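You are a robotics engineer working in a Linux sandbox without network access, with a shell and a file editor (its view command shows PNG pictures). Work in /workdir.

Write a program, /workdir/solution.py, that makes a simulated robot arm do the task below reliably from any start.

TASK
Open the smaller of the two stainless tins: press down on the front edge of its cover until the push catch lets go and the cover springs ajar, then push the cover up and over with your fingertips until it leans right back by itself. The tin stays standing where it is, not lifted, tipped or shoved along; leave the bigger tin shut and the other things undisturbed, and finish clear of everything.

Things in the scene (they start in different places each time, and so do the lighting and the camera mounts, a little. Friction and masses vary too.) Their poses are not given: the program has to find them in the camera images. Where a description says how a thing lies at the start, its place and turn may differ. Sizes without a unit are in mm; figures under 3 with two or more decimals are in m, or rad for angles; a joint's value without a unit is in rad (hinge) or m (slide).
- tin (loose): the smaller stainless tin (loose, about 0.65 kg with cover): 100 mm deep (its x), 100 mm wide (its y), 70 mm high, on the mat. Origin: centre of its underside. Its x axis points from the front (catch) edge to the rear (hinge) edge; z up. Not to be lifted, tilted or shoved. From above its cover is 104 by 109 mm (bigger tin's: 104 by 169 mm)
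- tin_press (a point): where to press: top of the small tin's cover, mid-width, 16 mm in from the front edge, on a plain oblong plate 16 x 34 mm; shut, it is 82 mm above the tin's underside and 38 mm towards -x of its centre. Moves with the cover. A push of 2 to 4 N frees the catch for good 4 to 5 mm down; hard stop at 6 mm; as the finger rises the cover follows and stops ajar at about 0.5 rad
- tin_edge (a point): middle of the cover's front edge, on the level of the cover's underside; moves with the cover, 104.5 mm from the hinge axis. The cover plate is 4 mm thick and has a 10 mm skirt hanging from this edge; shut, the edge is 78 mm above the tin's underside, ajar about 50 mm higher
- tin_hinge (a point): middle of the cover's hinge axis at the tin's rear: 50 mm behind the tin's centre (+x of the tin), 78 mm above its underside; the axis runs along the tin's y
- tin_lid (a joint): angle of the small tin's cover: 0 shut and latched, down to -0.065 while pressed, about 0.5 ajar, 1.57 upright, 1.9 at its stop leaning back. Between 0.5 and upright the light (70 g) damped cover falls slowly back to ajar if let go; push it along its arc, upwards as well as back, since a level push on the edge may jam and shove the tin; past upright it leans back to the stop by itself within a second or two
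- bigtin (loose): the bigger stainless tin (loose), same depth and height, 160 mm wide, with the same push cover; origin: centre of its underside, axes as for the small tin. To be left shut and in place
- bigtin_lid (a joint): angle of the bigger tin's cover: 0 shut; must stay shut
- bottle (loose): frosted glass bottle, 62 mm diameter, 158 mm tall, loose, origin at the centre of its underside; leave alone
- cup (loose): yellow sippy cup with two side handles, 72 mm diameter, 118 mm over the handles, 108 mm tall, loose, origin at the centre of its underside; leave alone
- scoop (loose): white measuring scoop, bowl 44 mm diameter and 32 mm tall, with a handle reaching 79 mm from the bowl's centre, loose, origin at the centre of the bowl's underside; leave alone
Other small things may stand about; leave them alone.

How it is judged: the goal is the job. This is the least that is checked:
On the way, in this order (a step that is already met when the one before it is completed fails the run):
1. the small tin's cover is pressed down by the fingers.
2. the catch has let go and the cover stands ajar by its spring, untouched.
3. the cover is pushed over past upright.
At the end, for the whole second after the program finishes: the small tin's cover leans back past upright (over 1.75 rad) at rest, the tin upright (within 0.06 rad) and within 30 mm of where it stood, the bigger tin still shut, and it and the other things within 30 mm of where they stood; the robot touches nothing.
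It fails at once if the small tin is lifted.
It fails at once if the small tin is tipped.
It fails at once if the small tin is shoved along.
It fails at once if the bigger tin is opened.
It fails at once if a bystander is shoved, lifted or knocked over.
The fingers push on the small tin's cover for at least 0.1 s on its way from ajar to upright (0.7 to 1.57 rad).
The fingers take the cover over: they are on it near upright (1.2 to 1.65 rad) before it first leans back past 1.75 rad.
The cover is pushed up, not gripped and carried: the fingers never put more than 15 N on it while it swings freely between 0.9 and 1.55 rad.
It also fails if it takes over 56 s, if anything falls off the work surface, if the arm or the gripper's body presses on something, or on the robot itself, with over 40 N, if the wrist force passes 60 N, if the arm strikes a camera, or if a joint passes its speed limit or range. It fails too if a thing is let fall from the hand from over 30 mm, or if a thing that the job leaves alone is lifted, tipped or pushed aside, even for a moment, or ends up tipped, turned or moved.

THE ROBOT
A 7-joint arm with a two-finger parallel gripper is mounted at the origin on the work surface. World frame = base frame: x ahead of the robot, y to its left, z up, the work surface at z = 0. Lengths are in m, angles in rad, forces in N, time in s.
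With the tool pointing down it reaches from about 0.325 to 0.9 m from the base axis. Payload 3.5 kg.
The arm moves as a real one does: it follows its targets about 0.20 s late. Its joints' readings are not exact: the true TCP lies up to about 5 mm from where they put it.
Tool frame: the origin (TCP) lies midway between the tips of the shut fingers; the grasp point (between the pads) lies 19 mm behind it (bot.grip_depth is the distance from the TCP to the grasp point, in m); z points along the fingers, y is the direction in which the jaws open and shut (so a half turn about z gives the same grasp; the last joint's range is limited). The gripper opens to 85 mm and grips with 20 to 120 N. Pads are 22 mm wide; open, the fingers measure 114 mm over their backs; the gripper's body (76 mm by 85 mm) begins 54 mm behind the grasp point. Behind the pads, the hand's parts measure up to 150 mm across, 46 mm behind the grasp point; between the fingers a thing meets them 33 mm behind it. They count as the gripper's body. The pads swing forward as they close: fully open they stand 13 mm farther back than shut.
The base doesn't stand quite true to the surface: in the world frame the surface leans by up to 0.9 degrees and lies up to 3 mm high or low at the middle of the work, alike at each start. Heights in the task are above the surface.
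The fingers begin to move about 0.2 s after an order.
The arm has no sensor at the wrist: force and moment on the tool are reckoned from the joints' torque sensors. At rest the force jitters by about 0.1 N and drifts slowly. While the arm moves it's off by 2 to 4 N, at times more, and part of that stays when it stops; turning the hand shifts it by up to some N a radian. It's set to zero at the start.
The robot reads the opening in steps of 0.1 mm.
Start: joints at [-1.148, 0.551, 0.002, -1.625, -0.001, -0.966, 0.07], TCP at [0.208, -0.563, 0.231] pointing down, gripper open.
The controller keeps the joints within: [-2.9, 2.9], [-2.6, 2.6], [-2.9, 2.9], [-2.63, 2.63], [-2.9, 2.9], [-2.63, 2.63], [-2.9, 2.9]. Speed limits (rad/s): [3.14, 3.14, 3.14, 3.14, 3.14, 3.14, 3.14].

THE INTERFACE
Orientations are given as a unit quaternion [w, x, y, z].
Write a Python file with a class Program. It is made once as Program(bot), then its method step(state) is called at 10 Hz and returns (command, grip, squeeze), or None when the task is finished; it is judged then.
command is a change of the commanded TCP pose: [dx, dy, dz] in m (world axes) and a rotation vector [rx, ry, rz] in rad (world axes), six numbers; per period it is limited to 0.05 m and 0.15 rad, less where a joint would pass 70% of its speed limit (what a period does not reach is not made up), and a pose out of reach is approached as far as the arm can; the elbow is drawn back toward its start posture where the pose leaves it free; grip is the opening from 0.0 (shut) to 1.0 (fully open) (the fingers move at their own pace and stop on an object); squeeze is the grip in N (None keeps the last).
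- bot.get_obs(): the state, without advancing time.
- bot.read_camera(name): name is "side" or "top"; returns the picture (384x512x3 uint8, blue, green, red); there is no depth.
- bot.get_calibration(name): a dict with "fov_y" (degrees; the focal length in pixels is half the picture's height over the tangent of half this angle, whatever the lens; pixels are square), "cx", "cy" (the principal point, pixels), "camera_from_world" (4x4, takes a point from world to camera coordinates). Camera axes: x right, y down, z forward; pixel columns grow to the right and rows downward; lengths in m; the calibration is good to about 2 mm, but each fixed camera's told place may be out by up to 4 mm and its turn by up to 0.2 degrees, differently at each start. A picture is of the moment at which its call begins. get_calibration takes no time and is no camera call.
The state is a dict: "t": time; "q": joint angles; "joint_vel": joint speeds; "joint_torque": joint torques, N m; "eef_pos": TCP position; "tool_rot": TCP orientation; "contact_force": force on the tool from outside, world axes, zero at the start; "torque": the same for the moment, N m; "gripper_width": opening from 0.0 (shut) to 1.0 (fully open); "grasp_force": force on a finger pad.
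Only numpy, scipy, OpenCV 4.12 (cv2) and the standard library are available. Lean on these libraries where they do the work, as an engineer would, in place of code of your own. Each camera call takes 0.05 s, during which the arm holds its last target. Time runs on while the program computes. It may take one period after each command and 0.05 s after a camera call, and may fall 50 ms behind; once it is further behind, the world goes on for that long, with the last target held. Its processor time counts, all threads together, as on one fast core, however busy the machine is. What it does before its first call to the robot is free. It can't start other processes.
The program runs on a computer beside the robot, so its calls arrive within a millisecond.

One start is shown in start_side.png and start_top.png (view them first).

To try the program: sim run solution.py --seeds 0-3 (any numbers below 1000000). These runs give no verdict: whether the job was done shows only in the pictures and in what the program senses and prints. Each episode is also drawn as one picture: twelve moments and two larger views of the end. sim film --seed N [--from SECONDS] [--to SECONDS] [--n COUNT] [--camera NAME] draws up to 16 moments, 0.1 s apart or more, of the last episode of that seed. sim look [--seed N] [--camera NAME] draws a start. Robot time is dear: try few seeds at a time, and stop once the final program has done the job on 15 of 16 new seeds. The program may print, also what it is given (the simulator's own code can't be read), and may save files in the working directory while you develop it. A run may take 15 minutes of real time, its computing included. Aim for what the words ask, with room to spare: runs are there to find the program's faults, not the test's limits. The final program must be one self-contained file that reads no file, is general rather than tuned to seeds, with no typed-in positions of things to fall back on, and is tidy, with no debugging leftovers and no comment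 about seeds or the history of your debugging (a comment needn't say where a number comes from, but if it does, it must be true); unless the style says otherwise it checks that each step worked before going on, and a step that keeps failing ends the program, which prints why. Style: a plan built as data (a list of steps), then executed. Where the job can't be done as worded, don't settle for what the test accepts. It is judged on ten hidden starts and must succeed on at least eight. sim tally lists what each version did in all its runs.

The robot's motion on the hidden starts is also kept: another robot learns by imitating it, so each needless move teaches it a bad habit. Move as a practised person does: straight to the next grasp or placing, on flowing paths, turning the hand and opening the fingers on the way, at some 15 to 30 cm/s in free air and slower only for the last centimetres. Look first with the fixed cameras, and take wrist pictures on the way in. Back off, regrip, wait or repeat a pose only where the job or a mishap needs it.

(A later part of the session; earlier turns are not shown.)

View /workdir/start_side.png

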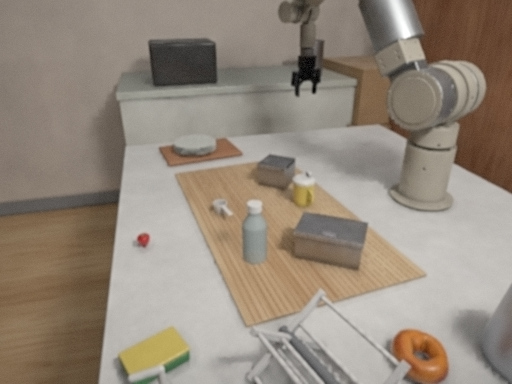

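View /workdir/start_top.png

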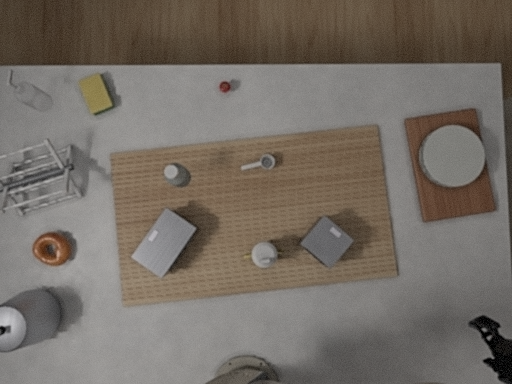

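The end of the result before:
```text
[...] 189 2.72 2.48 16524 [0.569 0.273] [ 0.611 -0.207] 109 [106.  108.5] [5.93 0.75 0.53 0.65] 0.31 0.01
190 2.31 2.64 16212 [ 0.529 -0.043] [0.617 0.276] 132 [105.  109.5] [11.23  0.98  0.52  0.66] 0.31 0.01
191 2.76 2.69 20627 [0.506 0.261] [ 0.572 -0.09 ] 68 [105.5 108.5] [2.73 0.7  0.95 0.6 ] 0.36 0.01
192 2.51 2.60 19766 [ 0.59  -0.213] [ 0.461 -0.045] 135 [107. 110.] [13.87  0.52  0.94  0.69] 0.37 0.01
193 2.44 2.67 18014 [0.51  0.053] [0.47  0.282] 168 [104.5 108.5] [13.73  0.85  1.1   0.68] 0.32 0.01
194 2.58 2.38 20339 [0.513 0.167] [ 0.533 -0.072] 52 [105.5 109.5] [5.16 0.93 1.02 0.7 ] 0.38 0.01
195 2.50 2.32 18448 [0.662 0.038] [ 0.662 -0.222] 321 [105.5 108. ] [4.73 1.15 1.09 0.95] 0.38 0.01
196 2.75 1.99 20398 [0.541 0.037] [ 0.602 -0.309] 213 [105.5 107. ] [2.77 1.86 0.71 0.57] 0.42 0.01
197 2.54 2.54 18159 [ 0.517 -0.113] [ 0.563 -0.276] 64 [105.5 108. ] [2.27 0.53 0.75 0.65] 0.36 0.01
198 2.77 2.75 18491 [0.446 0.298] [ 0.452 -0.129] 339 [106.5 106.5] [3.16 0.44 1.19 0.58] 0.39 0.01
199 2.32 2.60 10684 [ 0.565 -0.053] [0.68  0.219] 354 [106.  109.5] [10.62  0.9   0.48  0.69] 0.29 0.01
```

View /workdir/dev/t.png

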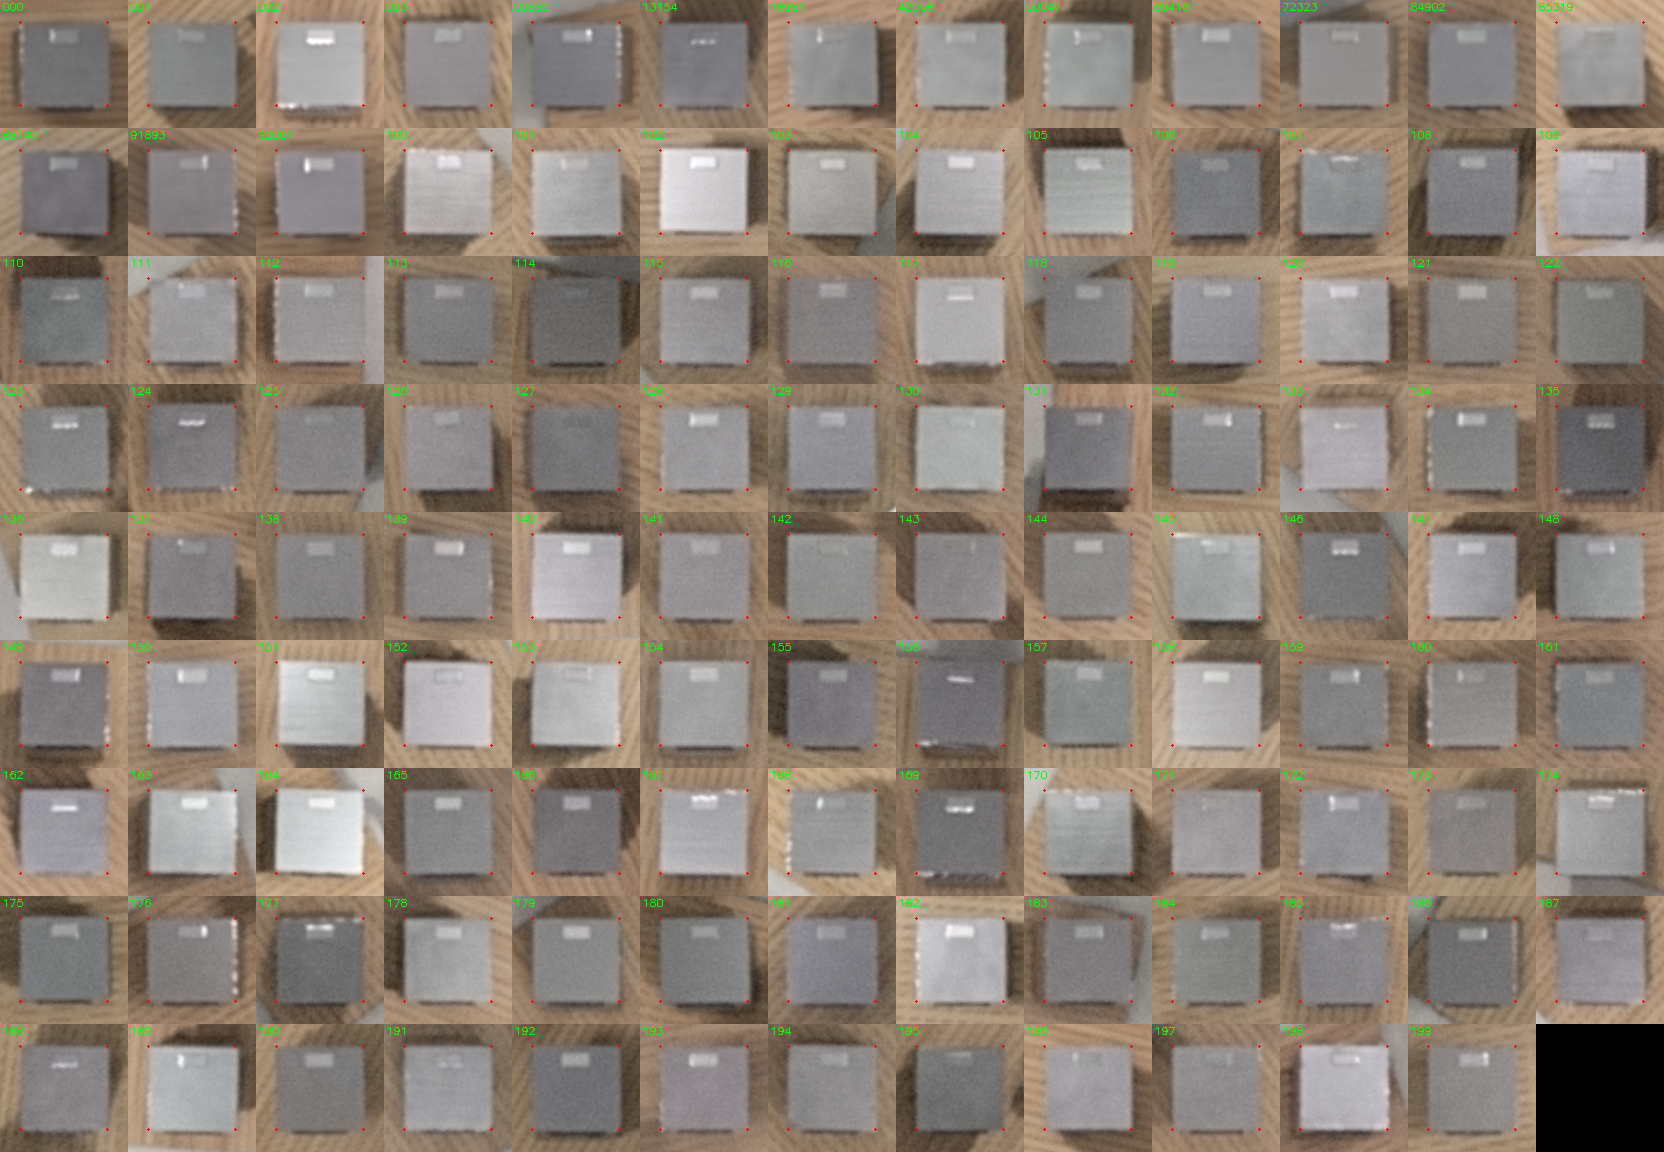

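```bash
cd /workdir; cat > dev/dist.py <<'E'
import pickle,glob,numpy as np,cv2
for f in sorted(glob.glob('data/g*.pkl'))[:8]:
    d=pickle.load(open(f,'rb')); im=np.mean(d['top'],0,dtype=np.float32)/255
    b=cv2.GaussianBlur(cv2.cvtColor(im,cv2.COLOR_BGR2Lab)[...,2],(0,0),1.2)
    g=-np.gradient(b,axis=0)[45:88]; xs=np.arange(15,470,3); ys=[]
    for x in xs:
        i=g[:,x].argmax().clip(1,41); a,c,e=g[i-1:i+2,x]; ys.append(45+i+0.5*(a-e)/(a-2*c+e))
    ys=np.array(ys); m=np.ones(len(xs),bool)
    for t in (5,2,1,.6): p=np.polyfit((xs[m]-251)/405,ys[m],2); m=abs(np.polyval(p,(xs-251)/405)-ys)<t
    print(m.sum(),p,'k1',p[0]/(p[2]-189))
E
python3 dev/dist.py
cat > dev/exp_tail.py <<'E'

import pickle
from scipy.spatial.transform import Rotation as Rot
def quat(q): return Rot.from_quat(np.roll(q,-1))
class Program:
    def __init__(s,bot):
        s.bot=bot; s.log=[]; s.pics=[]
        s.cal={n:bot.get_calibration(n) for n in('top','side')}
        fr=[bot.read_camera('top') for _ in range(4)]
        s.pics.append(('start',fr[0],bot.read_camera('side')))
        v=View(fr,s.cal['top'])
        a,b,k=search_covers(v); ce,yaw,dim=fit_outline(v,a[1],a[2])
        yaw+=np.pi/2*np.argmax([front_evidence(v,ce,yaw+i*np.pi/2)[0] for i in range(4)])
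        s.yaw=yaw; s.o=np.append(ce+turn2(yaw)@[0.0025,0],MAT); s.Rt=Rot.from_euler('z',yaw)
        st=bot.get_obs(); s.p=st['eef_pos'].copy(); s.R=quat(st['tool_rot']); s.gen=s.run(); s.tag=''
    def W(s,x,z): return s.o+s.Rt.apply([x,0,z])
    def go(s,p,T,R=None,ease=True):
        p0,R0=s.p.copy(),s.R; n=int(round(T*10)); rv=((R or R0)*R0.inv()).as_rotvec()
        for i in range(1,n+1):
            u=i/n; u=u*u*(3-2*u) if ease else u
            yield p0+(p-p0)*u, Rot.from_rotvec(rv*u)*R0
    def pic(s,n): s.pics.append((n,s.bot.read_camera('top'),s.bot.read_camera('side')))
    def run(s):
        t=0.55
        z=s.Rt.apply([np.sin(t),0,-np.cos(t)]); y=s.Rt.apply([0,1,0])
        R=min([Rot.from_matrix(np.c_[np.cross(k*y,z),k*y,z]) for k in(1,-1)],key=lambda r:(r*s.R.inv()).magnitude())
        cx,cz=0.011*np.cos(t),0.011*np.sin(t)
        s.tag='fly'; yield from s.go(s.W(-0.037+cx,0.22),3,R)
        yield from s.go(s.W(-0.037+cx,0.082+cz+0.016),1.2)
        s.tag='hold'; yield from s.go(s.p,0.6); s.pic('above')
        f0=s.st['contact_force'].copy(); s.tag='press'
        for i in range(40):
            if s.st['contact_force'][2]-f0[2]>8: break
            yield s.p-[0,0,0.001],s.R
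        s.tag='hold'; yield from s.go(s.p,0.5)
        zc=s.st['eef_pos'][2]; s.o[2]=zc-cz-0.076; print('base z',s.o[2])
        s.tag='rise'; yield from s.go(s.W(-0.037+cx,0.082+cz+0.015),1)
        s.tag='off'; yield from s.go(s.W(-0.075,0.11),0.6)
        s.tag='wait'
        for k in range(4):
            yield from s.go(s.p,0.3); s.pic('ajar%d'%k)
        s.tag='in'; yield from s.go(s.W(-0.05,0.098),0.5)
        s.tag='push'
        for a in np.linspace(0.35,1.70,23):
            yield s.W(0.05-0.088*np.cos(a),0.078+0.088*np.sin(a)),s.R
        yield from s.go(s.p,0.3); s.pic('over')
        s.tag='out'; yield from s.go(s.W(-0.02,0.22),0.8)
        for k in range(4):
            yield from s.go(s.p,0.3); s.pic('open%d'%k)
    def step(s,st):
        s.st=st; s.log.append((s.tag,st,s.p.copy(),s.R.as_quat()))
        n=next(s.gen,None)
        if n is None:
            pickle.dump((s.log,s.pics,s.cal,s.o,s.yaw),open('/workdir/data/e_%.0f.pk'%(np.degrees(s.yaw)%360),'wb')); return None
        c=np.r_[n[0]-s.p,(n[1]*s.R.inv()).as_rotvec()]; s.p,s.R=n
        return c,0.0,40
E
cat dev/vis.py dev/exp_tail.py > dev/exp.py; sim run dev/exp.py --seeds 2; ls pics data/e*
```

```text
152 [-0.16025886 10.04252201 62.88396003] k1 0.0012707254717956571
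152 [-0.13122214 -7.75241253 64.78507586] k1 0.0010564120650752185
150 [-0.23679239 -1.26234674 60.19549175] k1 0.0018383858922475683
152 [-0.08307425  7.47199691 55.80098174] k1 0.0006236851782781111
150 [ 0.13410628 12.68148164 54.07839999] k1 -0.0009939571147357744
150 [-0.30942831  9.1683011  53.41465455] k1 0.0022821663555576757
152 [-0.15893046 -9.22348517 64.72997949] k1 0.001278912337806458
152 [-0.4551409   5.53114614 61.99584755] k1 0.0035836694781244956
seed 2: ran (19.28 s, 0.53 s of it while the program computed)
  peaks (forces smoothed over 0.04 s; joint_speed as a share of its limit): {'wrist_N': 15.78, 'joint_speed': 0.18}
  printed:
    base z 0.005125059152688224
seed 2 drawn, picture: /workdir/pics/film_17_2.png
1 run
data/e_196.pk

pics:
film_17_2.png
```

View /workdir/pics/film_17_2.png

```bash
cd /workdir; cat > dev/pl.py <<'E'
import pickle,sys,numpy as np,cv2
from scipy.spatial.transform import Rotation as Rot
log,pics,cal,o,yaw=pickle.load(open(sys.argv[1],'rb')); Rt=Rot.from_euler('z',yaw).inv()
np.set_printoptions(precision=1,suppress=True,linewidth=200)
for tag,st,p,R in log:
    print('%5s %.2f'%(tag,st['t']),Rt.apply(p-o)*1e3,Rt.apply(st['eef_pos']-o)*1e3,Rt.apply(st['contact_force']),'%.2f'%st['gripper_width'],np.array2string(st['q'],precision=2))
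T=[]
for n,a,b in pics:
    c=[]
    for im,k in((a,'top'),(b,'side')):
        f=192/np.tan(np.radians(cal[k]['fov_y'])/2); P=cal[k]['camera_from_world']@np.r_[o+[0,0,.11],1]; u,v=P[:2]/P[2]*f+[cal[k]['cx'],cal[k]['cy']]
        c.append(cv2.resize(cv2.getRectSubPix(im,(100,100),(u,v)),None,fx=3,fy=3,interpolation=cv2.INTER_CUBIC))
    c=np.vstack(c); cv2.putText(c,n,(3,15),0,.5,(0,255,0)); T.append(c)
while len(T)%6: T.append(T[0]*0)
cv2.imwrite('dev/p.png',np.vstack([np.hstack(T[i:i+6]) for i in range(0,len(T),6)]))
E
python3 dev/pl.py data/e_196.pk
```

View /workdir/dev/p.png

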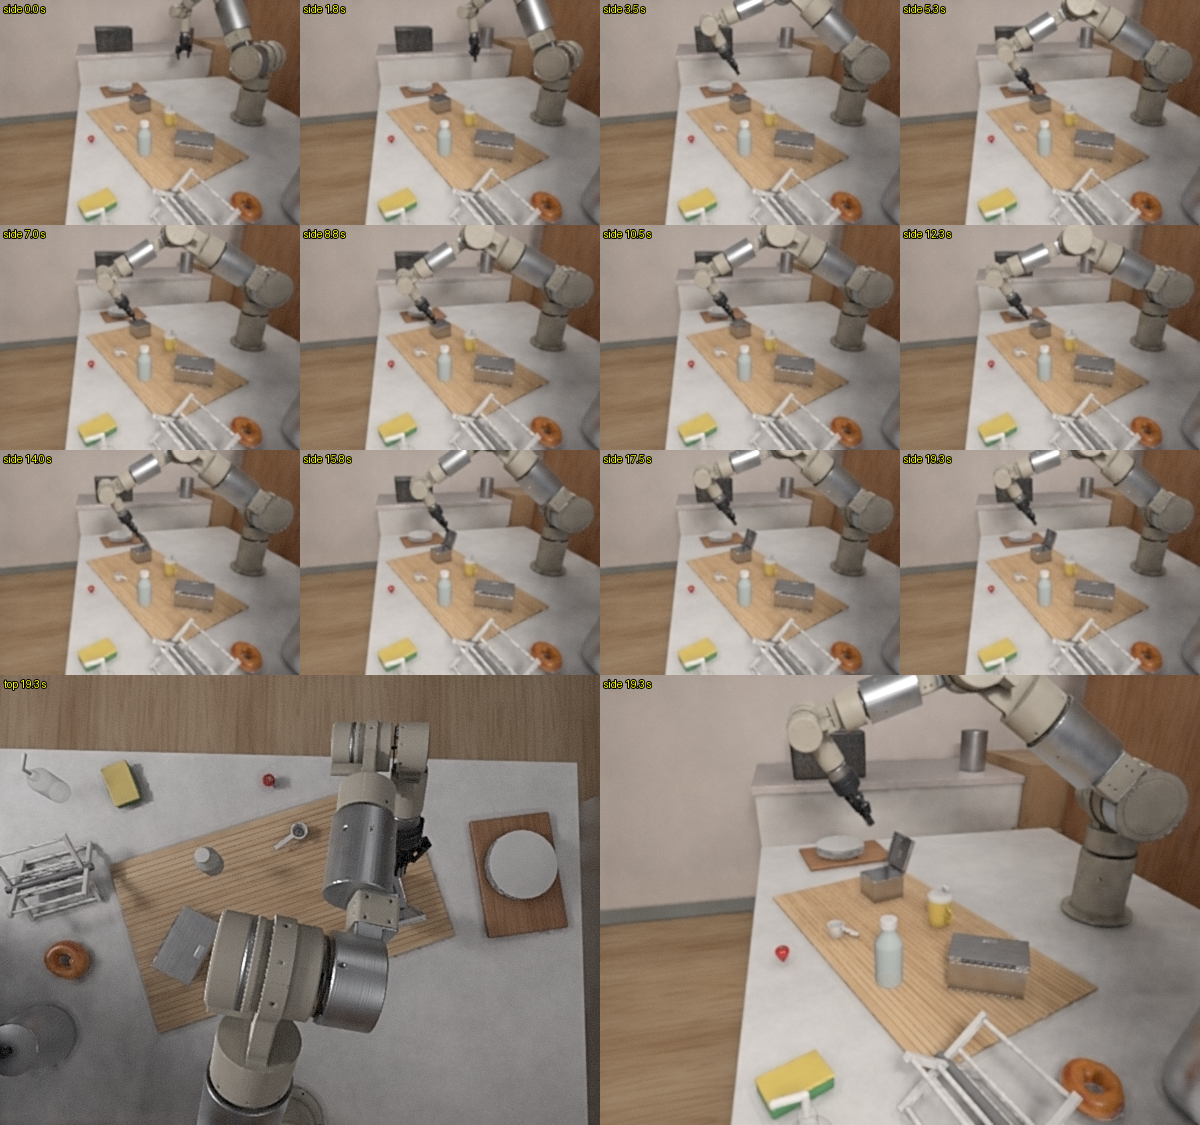

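```text
      0.78 [471.6 195.3 218.9] [471.6 195.3 218.9] [-0.9  0.8 -0.5] 1.00 [-1.15  0.56  0.   -1.63  0.   -0.97  0.07]
  fly 0.88 [470.  194.7 218.9] [471.7 195.3 219. ] [-0.8  0.7 -0.3] 1.00 [-1.15  0.56  0.   -1.63  0.   -0.97  0.07]
  fly 0.98 [465.3 192.8 218.9] [471.4 195.3 219.3] [-0.4  0.6 -0.3] 1.00 [-1.15  0.56  0.   -1.63 -0.   -0.97  0.07]
  fly 1.08 [457.7 189.8 218.9] [469.4 195.7 221.9] [0.7 2.  1.2] 0.86 [-1.14  0.56  0.   -1.63 -0.   -0.97  0.07]
  fly 1.18 [447.4 185.8 218.9] [464.5 194.8 224.3] [2.5 2.1 1. ] 0.69 [-1.13  0.55  0.   -1.63 -0.01 -0.97  0.07]
  fly 1.28 [434.7 180.8 218.9] [455.8 192.9 225.6] [0.7 0.8 0.5] 0.51 [-1.12  0.55  0.01 -1.63 -0.02 -0.98  0.07]
  fly 1.38 [419.7 175.  218.8] [445.  188.7 225.9] [-0.8  0.9 -0.7] 0.33 [-1.1   0.55  0.01 -1.63 -0.03 -0.99  0.07]
  fly 1.48 [402.8 168.4 218.8] [431.9 183.7 225.9] [ 1.1  2.7 -1.6] 0.14 [-1.07  0.55  0.02 -1.63 -0.05 -1.    0.07]
  fly 1.58 [384.1 161.  218.8] [416.7 177.9 226. ] [2.1 2.1 0.4] 0.00 [-1.04  0.55  0.03 -1.64 -0.06 -1.01  0.07]
  fly 1.68 [363.8 153.1 218.7] [399.6 171.4 226.6] [ 2.8  1.2 -0.6] 0.00 [-1.01  0.55  0.03 -1.64 -0.08 -1.03  0.07]
  fly 1.78 [342.2 144.7 218.7] [381.  163.4 226.3] [ 1.6  0.2 -2. ] 0.00 [-0.98  0.55  0.05 -1.64 -0.1  -1.05  0.07]
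  fly 1.88 [319.5 135.8 218.6] [360.8 155.5 226.2] [ 0.8  1.3 -0.3] 0.00 [-0.94  0.56  0.06 -1.63 -0.12 -1.07  0.06]
  fly 1.98 [295.9 126.6 218.6] [339.2 147.2 226.2] [-0.7  1.2 -0.7] 0.00 [-0.9   0.56  0.07 -1.62 -0.14 -1.09  0.06]
  fly 2.08 [271.6 117.1 218.5] [316.5 138.4 226.1] [ 1.6  1.2 -0.8] 0.00 [-0.86  0.57  0.09 -1.61 -0.16 -1.12  0.05]
  fly 2.18 [246.9 107.4 218.5] [293.  129.3 226. ] [1.2 1.4 0.6] 0.00 [-0.82  0.58  0.1  -1.6  -0.18 -1.15  0.05]
  fly 2.28 [222.   97.7 218.4] [268.8 119.9 225.9] [ 0.7  0.1 -0.5] 0.00 [-0.78  0.59  0.12 -1.58 -0.19 -1.19  0.04]
  fly 2.38 [197.1  87.9 218.4] [244.3 110.3 225.8] [ 0.3  1.6 -0.1] 0.00 [-0.74  0.61  0.14 -1.56 -0.21 -1.22  0.03]
  fly 2.48 [172.4  78.2 218.3] [219.5 100.6 225.6] [ 0.1  0.6 -3.3] 0.00 [-0.7   0.62  0.16 -1.53 -0.23 -1.26  0.01]
  fly 2.58 [148.1  68.7 218.2] [194.7  90.9 225.4] [ 1.1  0.2 -1.2] 0.00 [-0.66  0.64  0.18 -1.51 -0.25 -1.3  -0.  ]
  fly 2.68 [124.5  59.5 218.2] [170.2  81.3 225.2] [1.1 0.9 1.4] 0.00 [-0.62  0.66  0.2  -1.47 -0.27 -1.34 -0.02]
  fly 2.78 [101.8  50.6 218.2] [146.1  71.9 225. ] [-0.4  0.3 -1. ] 0.00 [-0.59  0.69  0.22 -1.43 -0.29 -1.39 -0.04]
  fly 2.88 [ 80.2  42.2 218.1] [122.8  62.6 224.8] [ 0.8 -0.8 -2.3] 0.00 [-0.55  0.71  0.24 -1.39 -0.31 -1.43 -0.06]
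  fly 2.98 [ 60.   34.3 218.1] [100.3  53.8 224.5] [-0.3  1.  -2.3] 0.00 [-0.52  0.74  0.26 -1.35 -0.33 -1.47 -0.09]
  fly 3.08 [ 41.2  26.9 218. ] [ 78.9  45.3 224.2] [ 0.1  1.7 -0.9] 0.00 [-0.49  0.76  0.28 -1.31 -0.34 -1.52 -0.11]
  fly 3.18 [ 24.3  20.3 218. ] [ 58.9  37.3 223.9] [-0.1  0.9  0.7] 0.00 [-0.46  0.79  0.29 -1.27 -0.36 -1.56 -0.14]
  fly 3.28 [  9.4  14.5 218. ] [ 40.5  29.9 223.6] [-0.4  0.6 -0.7] 0.00 [-0.43  0.81  0.31 -1.22 -0.38 -1.6  -0.17]
  fly 3.38 [ -3.4   9.5 217.9] [ 23.9  23.2 223.3] [-1.6  0.7 -1. ] 0.00 [-0.41  0.84  0.32 -1.18 -0.39 -1.63 -0.19]
  fly 3.48 [-13.6   5.5 217.9] [  9.3  17.3 223. ] [0.9 1.1 0.1] 0.00 [-0.39  0.86  0.33 -1.14 -0.41 -1.67 -0.22]
  fly 3.58 [-21.3   2.5 217.9] [ -3.1  12.3 222.7] [-0.2  0.6  1.9] 0.00 [-0.37  0.88  0.33 -1.1  -0.42 -1.69 -0.24]
  fly 3.68 [-26.    0.6 217.9] [-12.9   8.2 222.5] [ 0.6  0.8 -0.6] 0.00 [-0.35  0.9   0.34 -1.07 -0.43 -1.72 -0.26]
  fly 3.78 [-27.6  -0.  217.9] [-20.1   5.3 222.7] [ 1.  -1.   0.4] 0.00 [-0.34  0.91  0.34 -1.04 -0.43 -1.73 -0.28]
  fly 3.88 [-27.6  -0.  215.6] [-24.7   3.8 223.4] [ 0.6 -1.2  0.7] 0.00 [-0.33  0.92  0.33 -1.03 -0.43 -1.74 -0.29]
  fly 3.98 [-27.6  -0.  209.3] [-25.9   4.6 223.7] [ 0.5 -0.9  0.8] 0.00 [-0.32  0.92  0.32 -1.02 -0.43 -1.75 -0.3 ]
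  fly 4.08 [-27.6  -0.  199.7] [-25.9   4.8 221. ] [-0.7 -0.2  2.2] 0.00 [-0.32  0.93  0.31 -1.02 -0.43 -1.74 -0.3 ]
  fly 4.18 [-27.6  -0.  187.7] [-26.8   4.8 214.4] [ 1.1 -0.1  3.2] 0.00 [-0.31  0.93  0.3  -1.02 -0.42 -1.73 -0.31]
  fly 4.28 [-27.6  -0.  174.1] [-26.9   4.6 204.4] [-2.  -0.4  2.2] 0.00 [-0.31  0.94  0.29 -1.02 -0.42 -1.71 -0.31]
  fly 4.38 [-27.6  -0.  159.7] [-26.9   4.3 192.2] [-3.5  0.4  2.2] 0.00 [-0.3   0.96  0.28 -1.03 -0.41 -1.69 -0.3 ]
  fly 4.48 [-27.6  -0.  145.4] [-26.9   4.1 178.7] [-2.3 -1.1  0.7] 0.00 [-0.3   0.97  0.27 -1.04 -0.41 -1.67 -0.3 ]
  fly 4.58 [-27.6  -0.  131.8] [-26.9   4.1 164.7] [-1.  -2.2  2.6] 0.00 [-0.29  0.98  0.26 -1.05 -0.41 -1.65 -0.3 ]
  fly 4.68 [-27.6  -0.  119.8] [-26.9   4.  150.9] [0.1 0.8 1.5] 0.00 [-0.29  1.    0.25 -1.05 -0.4  -1.63 -0.3 ]
  fly 4.78 [-27.6  -0.  110.2] [-26.9   3.9 137.9] [-2.  -0.1 -0.8] 0.00 [-0.29  1.01  0.24 -1.06 -0.4  -1.61 -0.3 ]
  fly 4.88 [-27.6  -0.  103.9] [-26.9   3.9 126.8] [-2.4  0.6  0.9] 0.00 [-0.28  1.03  0.23 -1.06 -0.4  -1.59 -0.3 ]
  fly 4.98 [-27.6  -0.  101.6] [-26.8   3.9 118.1] [-1.1 -0.4 -0. ] 0.00 [-0.28  1.04  0.23 -1.06 -0.39 -1.58 -0.29]
 hold 5.08 [-27.6  -0.  101.6] [-26.8   3.8 112.8] [-1.4 -0.8 -0.7] 0.00 [-0.28  1.04  0.22 -1.06 -0.39 -1.57 -0.3 ]
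 hold 5.18 [-27.6  -0.  101.6] [-26.5   3.7 110.4] [-1.  -0.4 -0.1] 0.00 [-0.27  1.05  0.21 -1.06 -0.39 -1.56 -0.3 ]
 hold 5.28 [-27.6  -0.  101.6] [-26.7   3.9 109.8] [-0.2 -0.4  0.8] 0.00 [-0.27  1.05  0.21 -1.06 -0.38 -1.56 -0.3 ]
 hold 5.38 [-27.6  -0.  101.6] [-27.    4.1 109.6] [ 0.1 -0.7  0.6] 0.00 [-0.27  1.05  0.2  -1.06 -0.38 -1.56 -0.3 ]
 hold 5.48 [-27.6  -0.  101.6] [-27.    4.  109.3] [ 0.1 -1.2  0.9] 0.00 [-0.27  1.05  0.2  -1.06 -0.38 -1.56 -0.3 ]
 hold 5.58 [-27.6  -0.  101.6] [-26.9   4.  109.1] [ 0.5 -1.2  1.2] 0.00 [-0.26  1.05  0.19 -1.05 -0.37 -1.56 -0.31]
press 5.78 [-27.6  -0.  100.6] [-27.    4.  108.9] [ 0.3 -1.1  1.7] 0.00 [-0.26  1.05  0.19 -1.05 -0.37 -1.56 -0.31]
press 5.88 [-27.6  -0.   99.6] [-27.    4.1 108.5] [ 0.3 -0.7  1.6] 0.00 [-0.26  1.05  0.18 -1.05 -0.37 -1.56 -0.31]
press 5.98 [-27.6  -0.   98.6] [-26.9   4.1 107.7] [ 0.5 -1.2  1.7] 0.00 [-0.26  1.06  0.18 -1.05 -0.36 -1.56 -0.31]
press 6.08 [-27.6  -0.   97.6] [-26.9   4.  106.7] [-0.  -1.8  1.1] 0.00 [-0.26  1.06  0.18 -1.05 -0.36 -1.55 -0.31]
press 6.18 [-27.6  -0.   96.6] [-26.9   4.  105.7] [-0.3 -1.8  1.3] 0.00 [-0.25  1.06  0.17 -1.05 -0.36 -1.55 -0.32]
press 6.28 [-27.6  -0.   95.6] [-26.9   4.  104.7] [-0.8 -0.6  0.9] 0.00 [-0.25  1.06  0.17 -1.05 -0.36 -1.55 -0.32]
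press 6.38 [-27.6  -0.   94.6] [-26.9   4.  103.7] [-0.9 -0.   0.8] 0.00 [-0.25  1.06  0.16 -1.05 -0.35 -1.55 -0.32]
press 6.48 [-27.6  -0.   93.6] [-26.9   4.  102.7] [ 0.  -0.4  0.4] 0.00 [-0.25  1.07  0.16 -1.05 -0.35 -1.55 -0.32]
press 6.58 [-27.6  -0.   92.6] [-26.9   4.  101.8] [ 0.1 -0.2  0.4] 0.00 [-0.25  1.07  0.16 -1.04 -0.35 -1.55 -0.32]
press 6.68 [-27.6  -0.   91.6] [-26.9   4.  100.8] [ 0.3 -0.6  0.2] 0.00 [-0.25  1.07  0.15 -1.04 -0.35 -1.54 -0.32]
press 6.78 [-27.6  -0.   90.6] [-26.9   4.   99.8] [-0.6  0.1  0. ] 0.00 [-0.24  1.07  0.15 -1.04 -0.35 -1.54 -0.32]
press 6.88 [-27.6  -0.   89.6] [-26.9   4.   98.8] [-1.3 -0.6  0.5] 0.00 [-0.24  1.07  0.15 -1.04 -0.34 -1.54 -0.33]
press 6.98 [-27.6  -0.   88.6] [-26.9   4.   97.8] [-0.7 -0.7  0.8] 0.00 [-0.24  1.07  0.15 -1.04 -0.34 -1.54 -0.33]
press 7.08 [-27.6  -0.   87.6] [-26.9   4.   96.8] [ 0.1 -0.5  0.6] 0.00 [-0.24  1.08  0.14 -1.04 -0.34 -1.54 -0.33]
press 7.18 [-27.6  -0.   86.6] [-26.9   4.   95.8] [ 0.6 -1.1  1.5] 0.00 [-0.24  1.08  0.14 -1.04 -0.34 -1.54 -0.33]
press 7.28 [-27.6  -0.   85.6] [-26.9   4.   94.8] [ 1.3 -1.3  1.4] 0.00 [-0.24  1.08  0.14 -1.04 -0.34 -1.53 -0.33]
press 7.38 [-27.6  -0.   84.6] [-26.9   4.   93.8] [ 0.3 -1.9  0.9] 0.00 [-0.24  1.08  0.14 -1.04 -0.34 -1.53 -0.33]
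press 7.48 [-27.6  -0.   83.6] [-26.9   4.   92.8] [ 0.9 -2.4  0.5] 0.00 [-0.24  1.08  0.13 -1.04 -0.33 -1.53 -0.33]
press 7.58 [-27.6  -0.   82.6] [-26.9   4.   91.8] [ 0.9 -1.9  0.8] 0.00 [-0.24  1.08  0.13 -1.04 -0.33 -1.53 -0.33]
press 7.68 [-27.6  -0.   81.6] [-26.9   4.   90.8] [ 1.3 -1.1  0.3] 0.00 [-0.24  1.09  0.13 -1.04 -0.33 -1.53 -0.33]
press 7.78 [-27.6  -0.   80.6] [-26.9   4.   89.8] [ 1.2 -1.7 -0.1] 0.00 [-0.23  1.09  0.13 -1.04 -0.33 -1.53 -0.33]
press 7.88 [-27.6  -0.   79.6] [-26.9   4.   88.8] [ 1.1 -1.2 -0.4] 0.00 [-0.23  1.09  0.13 -1.04 -0.33 -1.53 -0.33]
press 7.98 [-27.6  -0.   78.6] [-26.9   4.   87.8] [ 0.5 -0.7  0.6] 0.00 [-0.23  1.09  0.12 -1.04 -0.33 -1.52 -0.33]
press 8.08 [-27.6  -0.   77.6] [-26.9   4.1  87.1] [-0.  -1.7  2.8] -0.00 [-0.23  1.09  0.12 -1.04 -0.33 -1.52 -0.33]
press 8.18 [-27.6  -0.   76.6] [-27.    4.1  86.5] [ 0.  -1.6  4.7] -0.00 [-0.23  1.09  0.12 -1.04 -0.33 -1.52 -0.33]
press 8.28 [-27.6  -0.   75.6] [-27.    4.1  85.5] [ 0.4 -1.7  4.9] -0.00 [-0.23  1.09  0.12 -1.04 -0.32 -1.52 -0.33]
press 8.38 [-27.6  -0.   74.6] [-27.    4.1  84.1] [-0.1 -1.6  4.9] -0.00 [-0.23  1.1   0.12 -1.04 -0.32 -1.52 -0.33]
press 8.48 [-27.6  -0.   73.6] [-27.    4.1  82.9] [-1.4 -0.8  4.3] -0.00 [-0.23  1.1   0.12 -1.03 -0.32 -1.52 -0.33]
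press 8.58 [-27.6  -0.   72.6] [-26.9   4.1  82.2] [-1.5 -1.4  6.9] -0.00 [-0.23  1.1   0.12 -1.03 -0.32 -1.52 -0.34]
press 8.68 [-27.6  -0.   71.6] [-26.9   4.2  82. ] [-2.  -1.8 10.5] -0.00 [-0.23  1.1   0.11 -1.03 -0.32 -1.52 -0.34]
 hold 8.78 [-27.6  -0.   71.6] [-26.9   4.2  81.9] [-2.2 -2.2 13. ] -0.00 [-0.23  1.1   0.11 -1.03 -0.32 -1.52 -0.34]
 hold 8.88 [-27.6  -0.   71.6] [-26.9   4.2  81.8] [-2.4 -2.3 14.5] -0.00 [-0.23  1.1   0.11 -1.03 -0.32 -1.52 -0.34]
 hold 8.98 [-27.6  -0.   71.6] [-26.9   4.2  81.8] [-2.5 -2.4 15. ] -0.00 [-0.23  1.1   0.11 -1.03 -0.32 -1.52 -0.34]
 hold 9.08 [-27.6  -0.   71.6] [-26.9   4.2  81.8] [-2.5 -2.6 15.1] -0.00 [-0.23  1.1   0.11 -1.03 -0.32 -1.52 -0.34]
 hold 9.18 [-27.6  -0.   71.6] [-26.9   4.2  81.7] [-2.4 -2.4 15.1] -0.00 [-0.23  1.1   0.11 -1.03 -0.32 -1.52 -0.34]
 rise 9.28 [-27.6  -0.   72.5] [-26.9   4.2  81.8] [-2.4 -2.2 15. ] -0.00 [-0.22  1.1   0.11 -1.03 -0.32 -1.52 -0.34]
 rise 9.38 [-27.6  -0.   74.9] [-26.9   4.2  81.8] [-1.7 -2.3 14.2] -0.00 [-0.22  1.1   0.11 -1.03 -0.32 -1.52 -0.34]
 rise 9.48 [-27.6  -0.   78.3] [-27.    4.2  81.9] [-1.3 -1.9 12.1] -0.00 [-0.22  1.1   0.11 -1.03 -0.32 -1.52 -0.34]
 rise 9.58 [-27.6  -0.   82.6] [-27.    4.1  82.4] [0.1 0.  3. ] -0.00 [-0.22  1.1   0.11 -1.03 -0.31 -1.52 -0.34]
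 rise 9.68 [-27.6  -0.   87.2] [-26.7   3.8  84.3] [-0.7  0.1 -0.7] 0.00 [-0.22  1.1   0.1  -1.03 -0.31 -1.52 -0.34]
 rise 9.78 [-27.6  -0.   91.8] [-26.7   3.8  89.3] [ 0.5 -1.2 -1. ] 0.00 [-0.22  1.09  0.1  -1.03 -0.31 -1.53 -0.34]
 rise 9.88 [-27.6  -0.   96. ] [-26.9   4.   94.5] [ 0.5 -0.8 -3.4] 0.00 [-0.22  1.09  0.1  -1.03 -0.31 -1.53 -0.35]
 rise 9.98 [-27.6  -0.   99.5] [-27.    4.1  99.3] [ 0.4  0.6 -3.3] 0.00 [-0.22  1.08  0.1  -1.03 -0.31 -1.54 -0.35]
 rise 10.08 [-27.6  -0.  101.9] [-27.    4.1 103.3] [ 0.1 -0.6 -3.2] 0.00 [-0.22  1.08  0.1  -1.02 -0.31 -1.54 -0.35]
 rise 10.18 [-27.6  -0.  102.7] [-27.    4.1 106.5] [ 0.5  0.4 -3.3] 0.00 [-0.22  1.07  0.1  -1.02 -0.31 -1.55 -0.35]
  off 10.28 [-31.1  -0.  103.3] [-27.1   4.1 108.6] [ 0.2 -0.  -3.5] 0.00 [-0.22  1.07  0.1  -1.02 -0.31 -1.55 -0.35]
  off 10.38 [-39.9  -0.  104.6] [-28.3   4.4 110.5] [ 0.9 -0.4 -3.1] 0.00 [-0.22  1.07  0.1  -1.01 -0.31 -1.56 -0.35]
  off 10.48 [-51.3  -0.  106.4] [-33.6   4.8 112.6] [ 2.3  0.1 -3.1] 0.00 [-0.22  1.08  0.11 -0.99 -0.31 -1.57 -0.35]
  off 10.58 [-62.7  -0.  108.1] [-42.5   4.4 113.1] [ 1.7  0.6 -1.5] 0.00 [-0.22  1.09  0.12 -0.96 -0.32 -1.6  -0.35]
  off 10.68 [-71.5   0.  109.5] [-52.9   4.  114. ] [-0.9 -1.7 -1.1] 0.00 [-0.21  1.11  0.13 -0.91 -0.32 -1.63 -0.35]
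  off 10.78 [-75.   0. 110.] [-62.7   3.9 114.8] [ 0.1 -0.3 -1.5] 0.00 [-0.21  1.13  0.14 -0.87 -0.33 -1.66 -0.35]
 wait 10.88 [-75.   0. 110.] [-69.5   3.6 115.1] [ 1.7  0.6 -2.2] 0.00 [-0.21  1.14  0.15 -0.84 -0.34 -1.68 -0.35]
 wait 10.98 [-75.   0. 110.] [-72.3   3.6 115.6] [ 0.7  1.6 -2. ] 0.00 [-0.21  1.15  0.15 -0.82 -0.34 -1.69 -0.35]
 wait 11.08 [-75.   0. 110.] [-73.2   4.  116.8] [ 0.3  1.5 -1.8] 0.00 [-0.21  1.15  0.16 -0.81 -0.34 -1.69 -0.35]
 wait 11.28 [-75.   0. 110.] [-74.    4.2 117.7] [ 0.5  0.4 -1. ] 0.00 [-0.21  1.15  0.16 -0.81 -0.34 -1.69 -0.35]
 wait 11.38 [-75.   0. 110.] [-74.1   4.1 117.5] [ 0.7  1.  -1.2] 0.00 [-0.21  1.15  0.16 -0.81 -0.34 -1.7  -0.35]
 wait 11.48 [-75.   0. 110.] [-74.2   4.  117.4] [ 0.7  1.1 -1. ] 0.00 [-0.21  1.15  0.16 -0.81 -0.34 -1.7  -0.35]
 wait 11.68 [-75.   0. 110.] [-74.3   4.  117.3] [ 0.9  1.2 -1.2] 0.00 [-0.21  1.15  0.16 -0.81 -0.34 -1.7  -0.35]
 wait 11.78 [-75.   0. 110.] [-74.3   4.  117.3] [ 0.6  1.2 -1. ] 0.00 [-0.21  1.15  0.16 -0.81 -0.34 -1.7  -0.35]
 wait 11.88 [-75.   0. 110.] [-74.3   4.  117.3] [ 0.6  1.2 -1. ] 0.00 [-0.21  1.15  0.16 -0.81 -0.34 -1.7  -0.35]
 wait 12.08 [-75.   0. 110.] [-74.4   4.  117.2] [ 0.6  1.3 -0.7] 0.00 [-0.21  1.15  0.16 -0.81 -0.34 -1.7  -0.35]
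 wait 12.18 [-75.   0. 110.] [-74.4   4.  117.2] [ 0.5  1.1 -0.9] 0.00 [-0.21  1.15  0.16 -0.81 -0.34 -1.7  -0.35]
 wait 12.28 [-75.   0. 110.] [-74.4   4.  117.2] [ 0.5  1.3 -0.9] 0.00 [-0.21  1.15  0.16 -0.81 -0.34 -1.7  -0.35]
   in 12.48 [-72.4  -0.  108.8] [-74.4   3.9 117.2] [ 0.4  1.3 -0.9] 0.00 [-0.21  1.15  0.16 -0.81 -0.34 -1.7  -0.35]
   in 12.58 [-66.2   0.  105.8] [-73.5   3.8 116. ] [-0.1  1.6 -0.7] 0.00 [-0.21  1.15  0.16 -0.81 -0.34 -1.69 -0.35]
   in 12.68 [-58.8  -0.  102.2] [-69.9   3.  113.6] [-0.2  1.2  1. ] 0.00 [-0.21  1.14  0.15 -0.83 -0.34 -1.68 -0.35]
   in 12.78 [-52.6  -0.   99.2] [-64.2   3.1 111.7] [-1.1 -0.7 -0.5] 0.00 [-0.21  1.13  0.14 -0.86 -0.33 -1.66 -0.35]
   in 12.88 [-50.  -0.  98.] [-57.7   3.9 109.7] [-0.2 -0.6 -0.2] 0.00 [-0.21  1.12  0.13 -0.89 -0.33 -1.63 -0.35]
 push 12.98 [-32.7   0.  108.2] [-52.6   4.1 107.6] [-1.4  0.2 -0.5] 0.00 [-0.21  1.12  0.13 -0.92 -0.32 -1.62 -0.35]
 push 13.08 [-30.7  -0.  113.2] [-44.    3.1 108.5] [-3.8  0.3 -2.3] 0.00 [-0.22  1.1   0.12 -0.95 -0.31 -1.59 -0.35]
 push 13.18 [-28.3  -0.  118.1] [-35.9   4.1 116.6] [-0.1 -0.9 -0.9] 0.00 [-0.22  1.08  0.11 -0.98 -0.31 -1.58 -0.35]
 push 13.28 [-25.7   0.  122.8] [-31.7   4.5 122.2] [-1.1 -1.4 -0.7] 0.00 [-0.22  1.07  0.1  -1.   -0.31 -1.58 -0.36]
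 push 13.38 [-22.9   0.  127.4] [-28.3   4.2 126.1] [-0.3  0.7 -1.2] 0.00 [-0.22  1.06  0.1  -1.01 -0.3  -1.58 -0.36]
 push 13.48 [-19.7  -0.  131.7] [-24.9   4.  130.2] [ 0.6 -0.3 -1.5] 0.00 [-0.22  1.05  0.09 -1.02 -0.3  -1.58 -0.36]
 push 13.58 [-16.3   0.  135.9] [-21.7   3.9 134.6] [ 0.  -0.4 -2.5] 0.00 [-0.22  1.04  0.09 -1.03 -0.3  -1.58 -0.37]
 push 13.68 [-12.6  -0.  139.9] [-18.5   4.  139.2] [-3.2 -1.2 -2.7] 0.00 [-0.22  1.03  0.09 -1.04 -0.3  -1.57 -0.37]
 push 13.78 [ -8.7   0.  143.6] [-15.1   4.  143.5] [-2.9 -0.4 -3.8] 0.00 [-0.22  1.02  0.08 -1.05 -0.29 -1.57 -0.37]
 push 13.88 [ -4.5   0.  147.1] [-11.4   4.  147.5] [-2.7 -0.1 -2.7] 0.00 [-0.22  1.01  0.08 -1.06 -0.29 -1.57 -0.38]
 push 13.98 [ -0.2  -0.  150.3] [ -7.4   4.1 151.2] [-2.3 -1.3 -4. ] 0.00 [-0.22  1.    0.07 -1.07 -0.29 -1.56 -0.38]
 push 14.08 [  4.3  -0.  153.2] [ -3.3   4.1 154.6] [-1.7 -1.  -3.1] 0.00 [-0.22  0.99  0.07 -1.08 -0.29 -1.56 -0.38]
 push 14.18 [  9.    0.  155.9] [  1.1   4.1 157.8] [-3.4 -0.  -2.2] 0.00 [-0.23  0.98  0.07 -1.1  -0.28 -1.56 -0.38]
 push 14.28 [ 13.9   0.  158.2] [  5.6   4.1 160.7] [-1.6 -1.  -3. ] 0.00 [-0.23  0.97  0.06 -1.11 -0.28 -1.55 -0.39]
 push 14.38 [ 18.9  -0.  160.3] [ 10.3   4.1 163.4] [-1.8 -1.3 -1.2] 0.00 [-0.23  0.96  0.06 -1.13 -0.28 -1.54 -0.39]
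 push 14.48 [ 24.   -0.  162.1] [ 15.1   4.1 165.7] [-2.4 -0.4 -1.7] 0.00 [-0.23  0.95  0.05 -1.14 -0.28 -1.54 -0.39]
 push 14.58 [ 29.2  -0.  163.5] [ 20.1   4.1 167.7] [-2.2 -2.4 -0.9] 0.00 [-0.23  0.94  0.05 -1.16 -0.28 -1.53 -0.4 ]
 push 14.68 [ 34.5   0.  164.6] [ 25.2   4.1 169.4] [-2.5 -0.6 -1.9] 0.00 [-0.23  0.94  0.04 -1.17 -0.27 -1.52 -0.4 ]
 push 14.78 [ 39.8   0.  165.4] [ 30.4   4.1 170.8] [-1.3 -1.6 -2.6] 0.00 [-0.23  0.93  0.04 -1.19 -0.27 -1.51 -0.4 ]
 push 14.88 [ 45.2   0.  165.9] [ 35.7   4.1 171.9] [-1.3 -0.7 -1.5] 0.00 [-0.23  0.92  0.03 -1.21 -0.27 -1.5  -0.41]
 push 14.98 [ 50.6   0.  166. ] [ 41.    4.1 172.6] [-1.4 -1.8 -1. ] 0.00 [-0.23  0.91  0.03 -1.22 -0.27 -1.49 -0.41]
 push 15.08 [ 56.    0.  165.8] [ 46.4   4.1 173.1] [-0.6 -3.2 -1.3] 0.00 [-0.23  0.9   0.02 -1.24 -0.27 -1.48 -0.41]
 push 15.18 [ 61.3   0.  165.3] [ 51.8   4.1 173.2] [ 1.  -1.7  0.2] 0.00 [-0.24  0.9   0.02 -1.25 -0.27 -1.47 -0.42]
 push 15.28 [ 61.3   0.  165.3] [ 57.1   4.1 173.1] [-0.9 -1.5 -1.3] 0.00 [-0.24  0.89  0.01 -1.27 -0.27 -1.46 -0.42]
 push 15.38 [ 61.3   0.  165.3] [ 60.3   4.2 173.1] [-2.2 -1.7 -0.5] 0.00 [-0.24  0.89  0.01 -1.28 -0.26 -1.46 -0.42]
 push 15.48 [ 61.3   0.  165.3] [ 61.1   4.1 172.7] [-2.2 -1.8  1.1] 0.00 [-0.24  0.89  0.01 -1.28 -0.26 -1.45 -0.42]
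  out 15.68 [ 57.8   0.  167.6] [ 61.8   4.1 172.4] [-2.1 -1.9  0.7] 0.00 [-0.24  0.89  0.01 -1.28 -0.26 -1.45 -0.42]
  out 15.78 [ 48.6   0.  173.8] [ 61.3   4.3 173.7] [-0.3 -2.8 -0.5] 0.00 [-0.24  0.89  0.01 -1.28 -0.26 -1.46 -0.42]
  out 15.88 [ 35.6  -0.  182.6] [ 56.3   5.2 178.4] [ 0.5 -3.1 -0.4] 0.00 [-0.24  0.89  0.01 -1.26 -0.26 -1.47 -0.42]
  out 15.98 [ 20.7  -0.  192.6] [ 45.8   4.5 184.2] [ 0.8 -1.7  0.3] 0.00 [-0.23  0.9   0.02 -1.23 -0.26 -1.5  -0.42]
  out 16.08 [  5.7   0.  202.7] [ 33.2   4.4 192.2] [ 1.3 -1.2 -1. ] 0.00 [-0.23  0.9   0.03 -1.18 -0.27 -1.54 -0.42]
  out 16.18 [ -7.3  -0.  211.4] [ 19.1   4.6 201.3] [-1.2 -0.6 -0.8] 0.00 [-0.23  0.91  0.05 -1.13 -0.27 -1.59 -0.41]
  out 16.28 [-16.5  -0.  217.6] [  5.2   4.5 210.2] [-0.6  1.1 -2.7] 0.00 [-0.23  0.93  0.06 -1.07 -0.28 -1.63 -0.41]
  out 16.38 [-20.  -0. 220.] [ -6.4   4.4 217.5] [ 1.1 -0.6 -2.2] 0.00 [-0.22  0.94  0.07 -1.02 -0.28 -1.67 -0.41]
  out 16.48 [-20.  -0. 220.] [-14.    4.3 222.3] [-1.1 -0.2 -0.7] 0.00 [-0.22  0.95  0.08 -0.99 -0.29 -1.7  -0.41]
  out 16.58 [-20.  -0. 220.] [-17.    4.1 224.8] [-0.  -1.6 -1.2] 0.00 [-0.22  0.95  0.09 -0.97 -0.29 -1.71 -0.41]
  out 16.68 [-20.  -0. 220.] [-18.    4.1 226.3] [ 0.2 -0.7 -2. ] 0.00 [-0.22  0.95  0.09 -0.97 -0.29 -1.71 -0.41]
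  out 16.88 [-20.  -0. 220.] [-18.9   4.1 227.3] [ 1.   0.  -2.1] 0.00 [-0.22  0.95  0.09 -0.96 -0.29 -1.72 -0.41]
  out 16.98 [-20.  -0. 220.] [-19.    4.  227.3] [ 0.8  0.  -2.3] 0.00 [-0.22  0.95  0.09 -0.96 -0.29 -1.72 -0.41]
  out 17.08 [-20.  -0. 220.] [-19.1   4.  227.3] [ 0.9 -0.1 -2.2] 0.00 [-0.22  0.95  0.09 -0.96 -0.29 -1.72 -0.41]
  out 17.28 [-20.  -0. 220.] [-19.2   4.  227.3] [ 1.2  0.1 -2.4] 0.00 [-0.22  0.95  0.09 -0.96 -0.29 -1.72 -0.41]
  out 17.38 [-20.  -0. 220.] [-19.3   4.  227.3] [ 1.1 -0.1 -2.5] 0.00 [-0.22  0.95  0.09 -0.96 -0.29 -1.72 -0.41]
  out 17.48 [-20.  -0. 220.] [-19.3   4.  227.3] [ 0.9 -0.1 -2.6] 0.00 [-0.22  0.95  0.09 -0.96 -0.29 -1.72 -0.41]
  out 17.68 [-20.  -0. 220.] [-19.3   4.  227.3] [ 1.   0.  -2.7] 0.00 [-0.22  0.95  0.09 -0.96 -0.29 -1.72 -0.41]
  out 17.78 [-20.  -0. 220.] [-19.3   4.  227.3] [ 1.1  0.1 -2.4] 0.00 [-0.22  0.95  0.09 -0.96 -0.29 -1.72 -0.41]
  out 17.88 [-20.  -0. 220.] [-19.3   4.  227.2] [ 1.   0.1 -2.6] 0.00 [-0.22  0.95  0.09 -0.96 -0.29 -1.72 -0.41]
```

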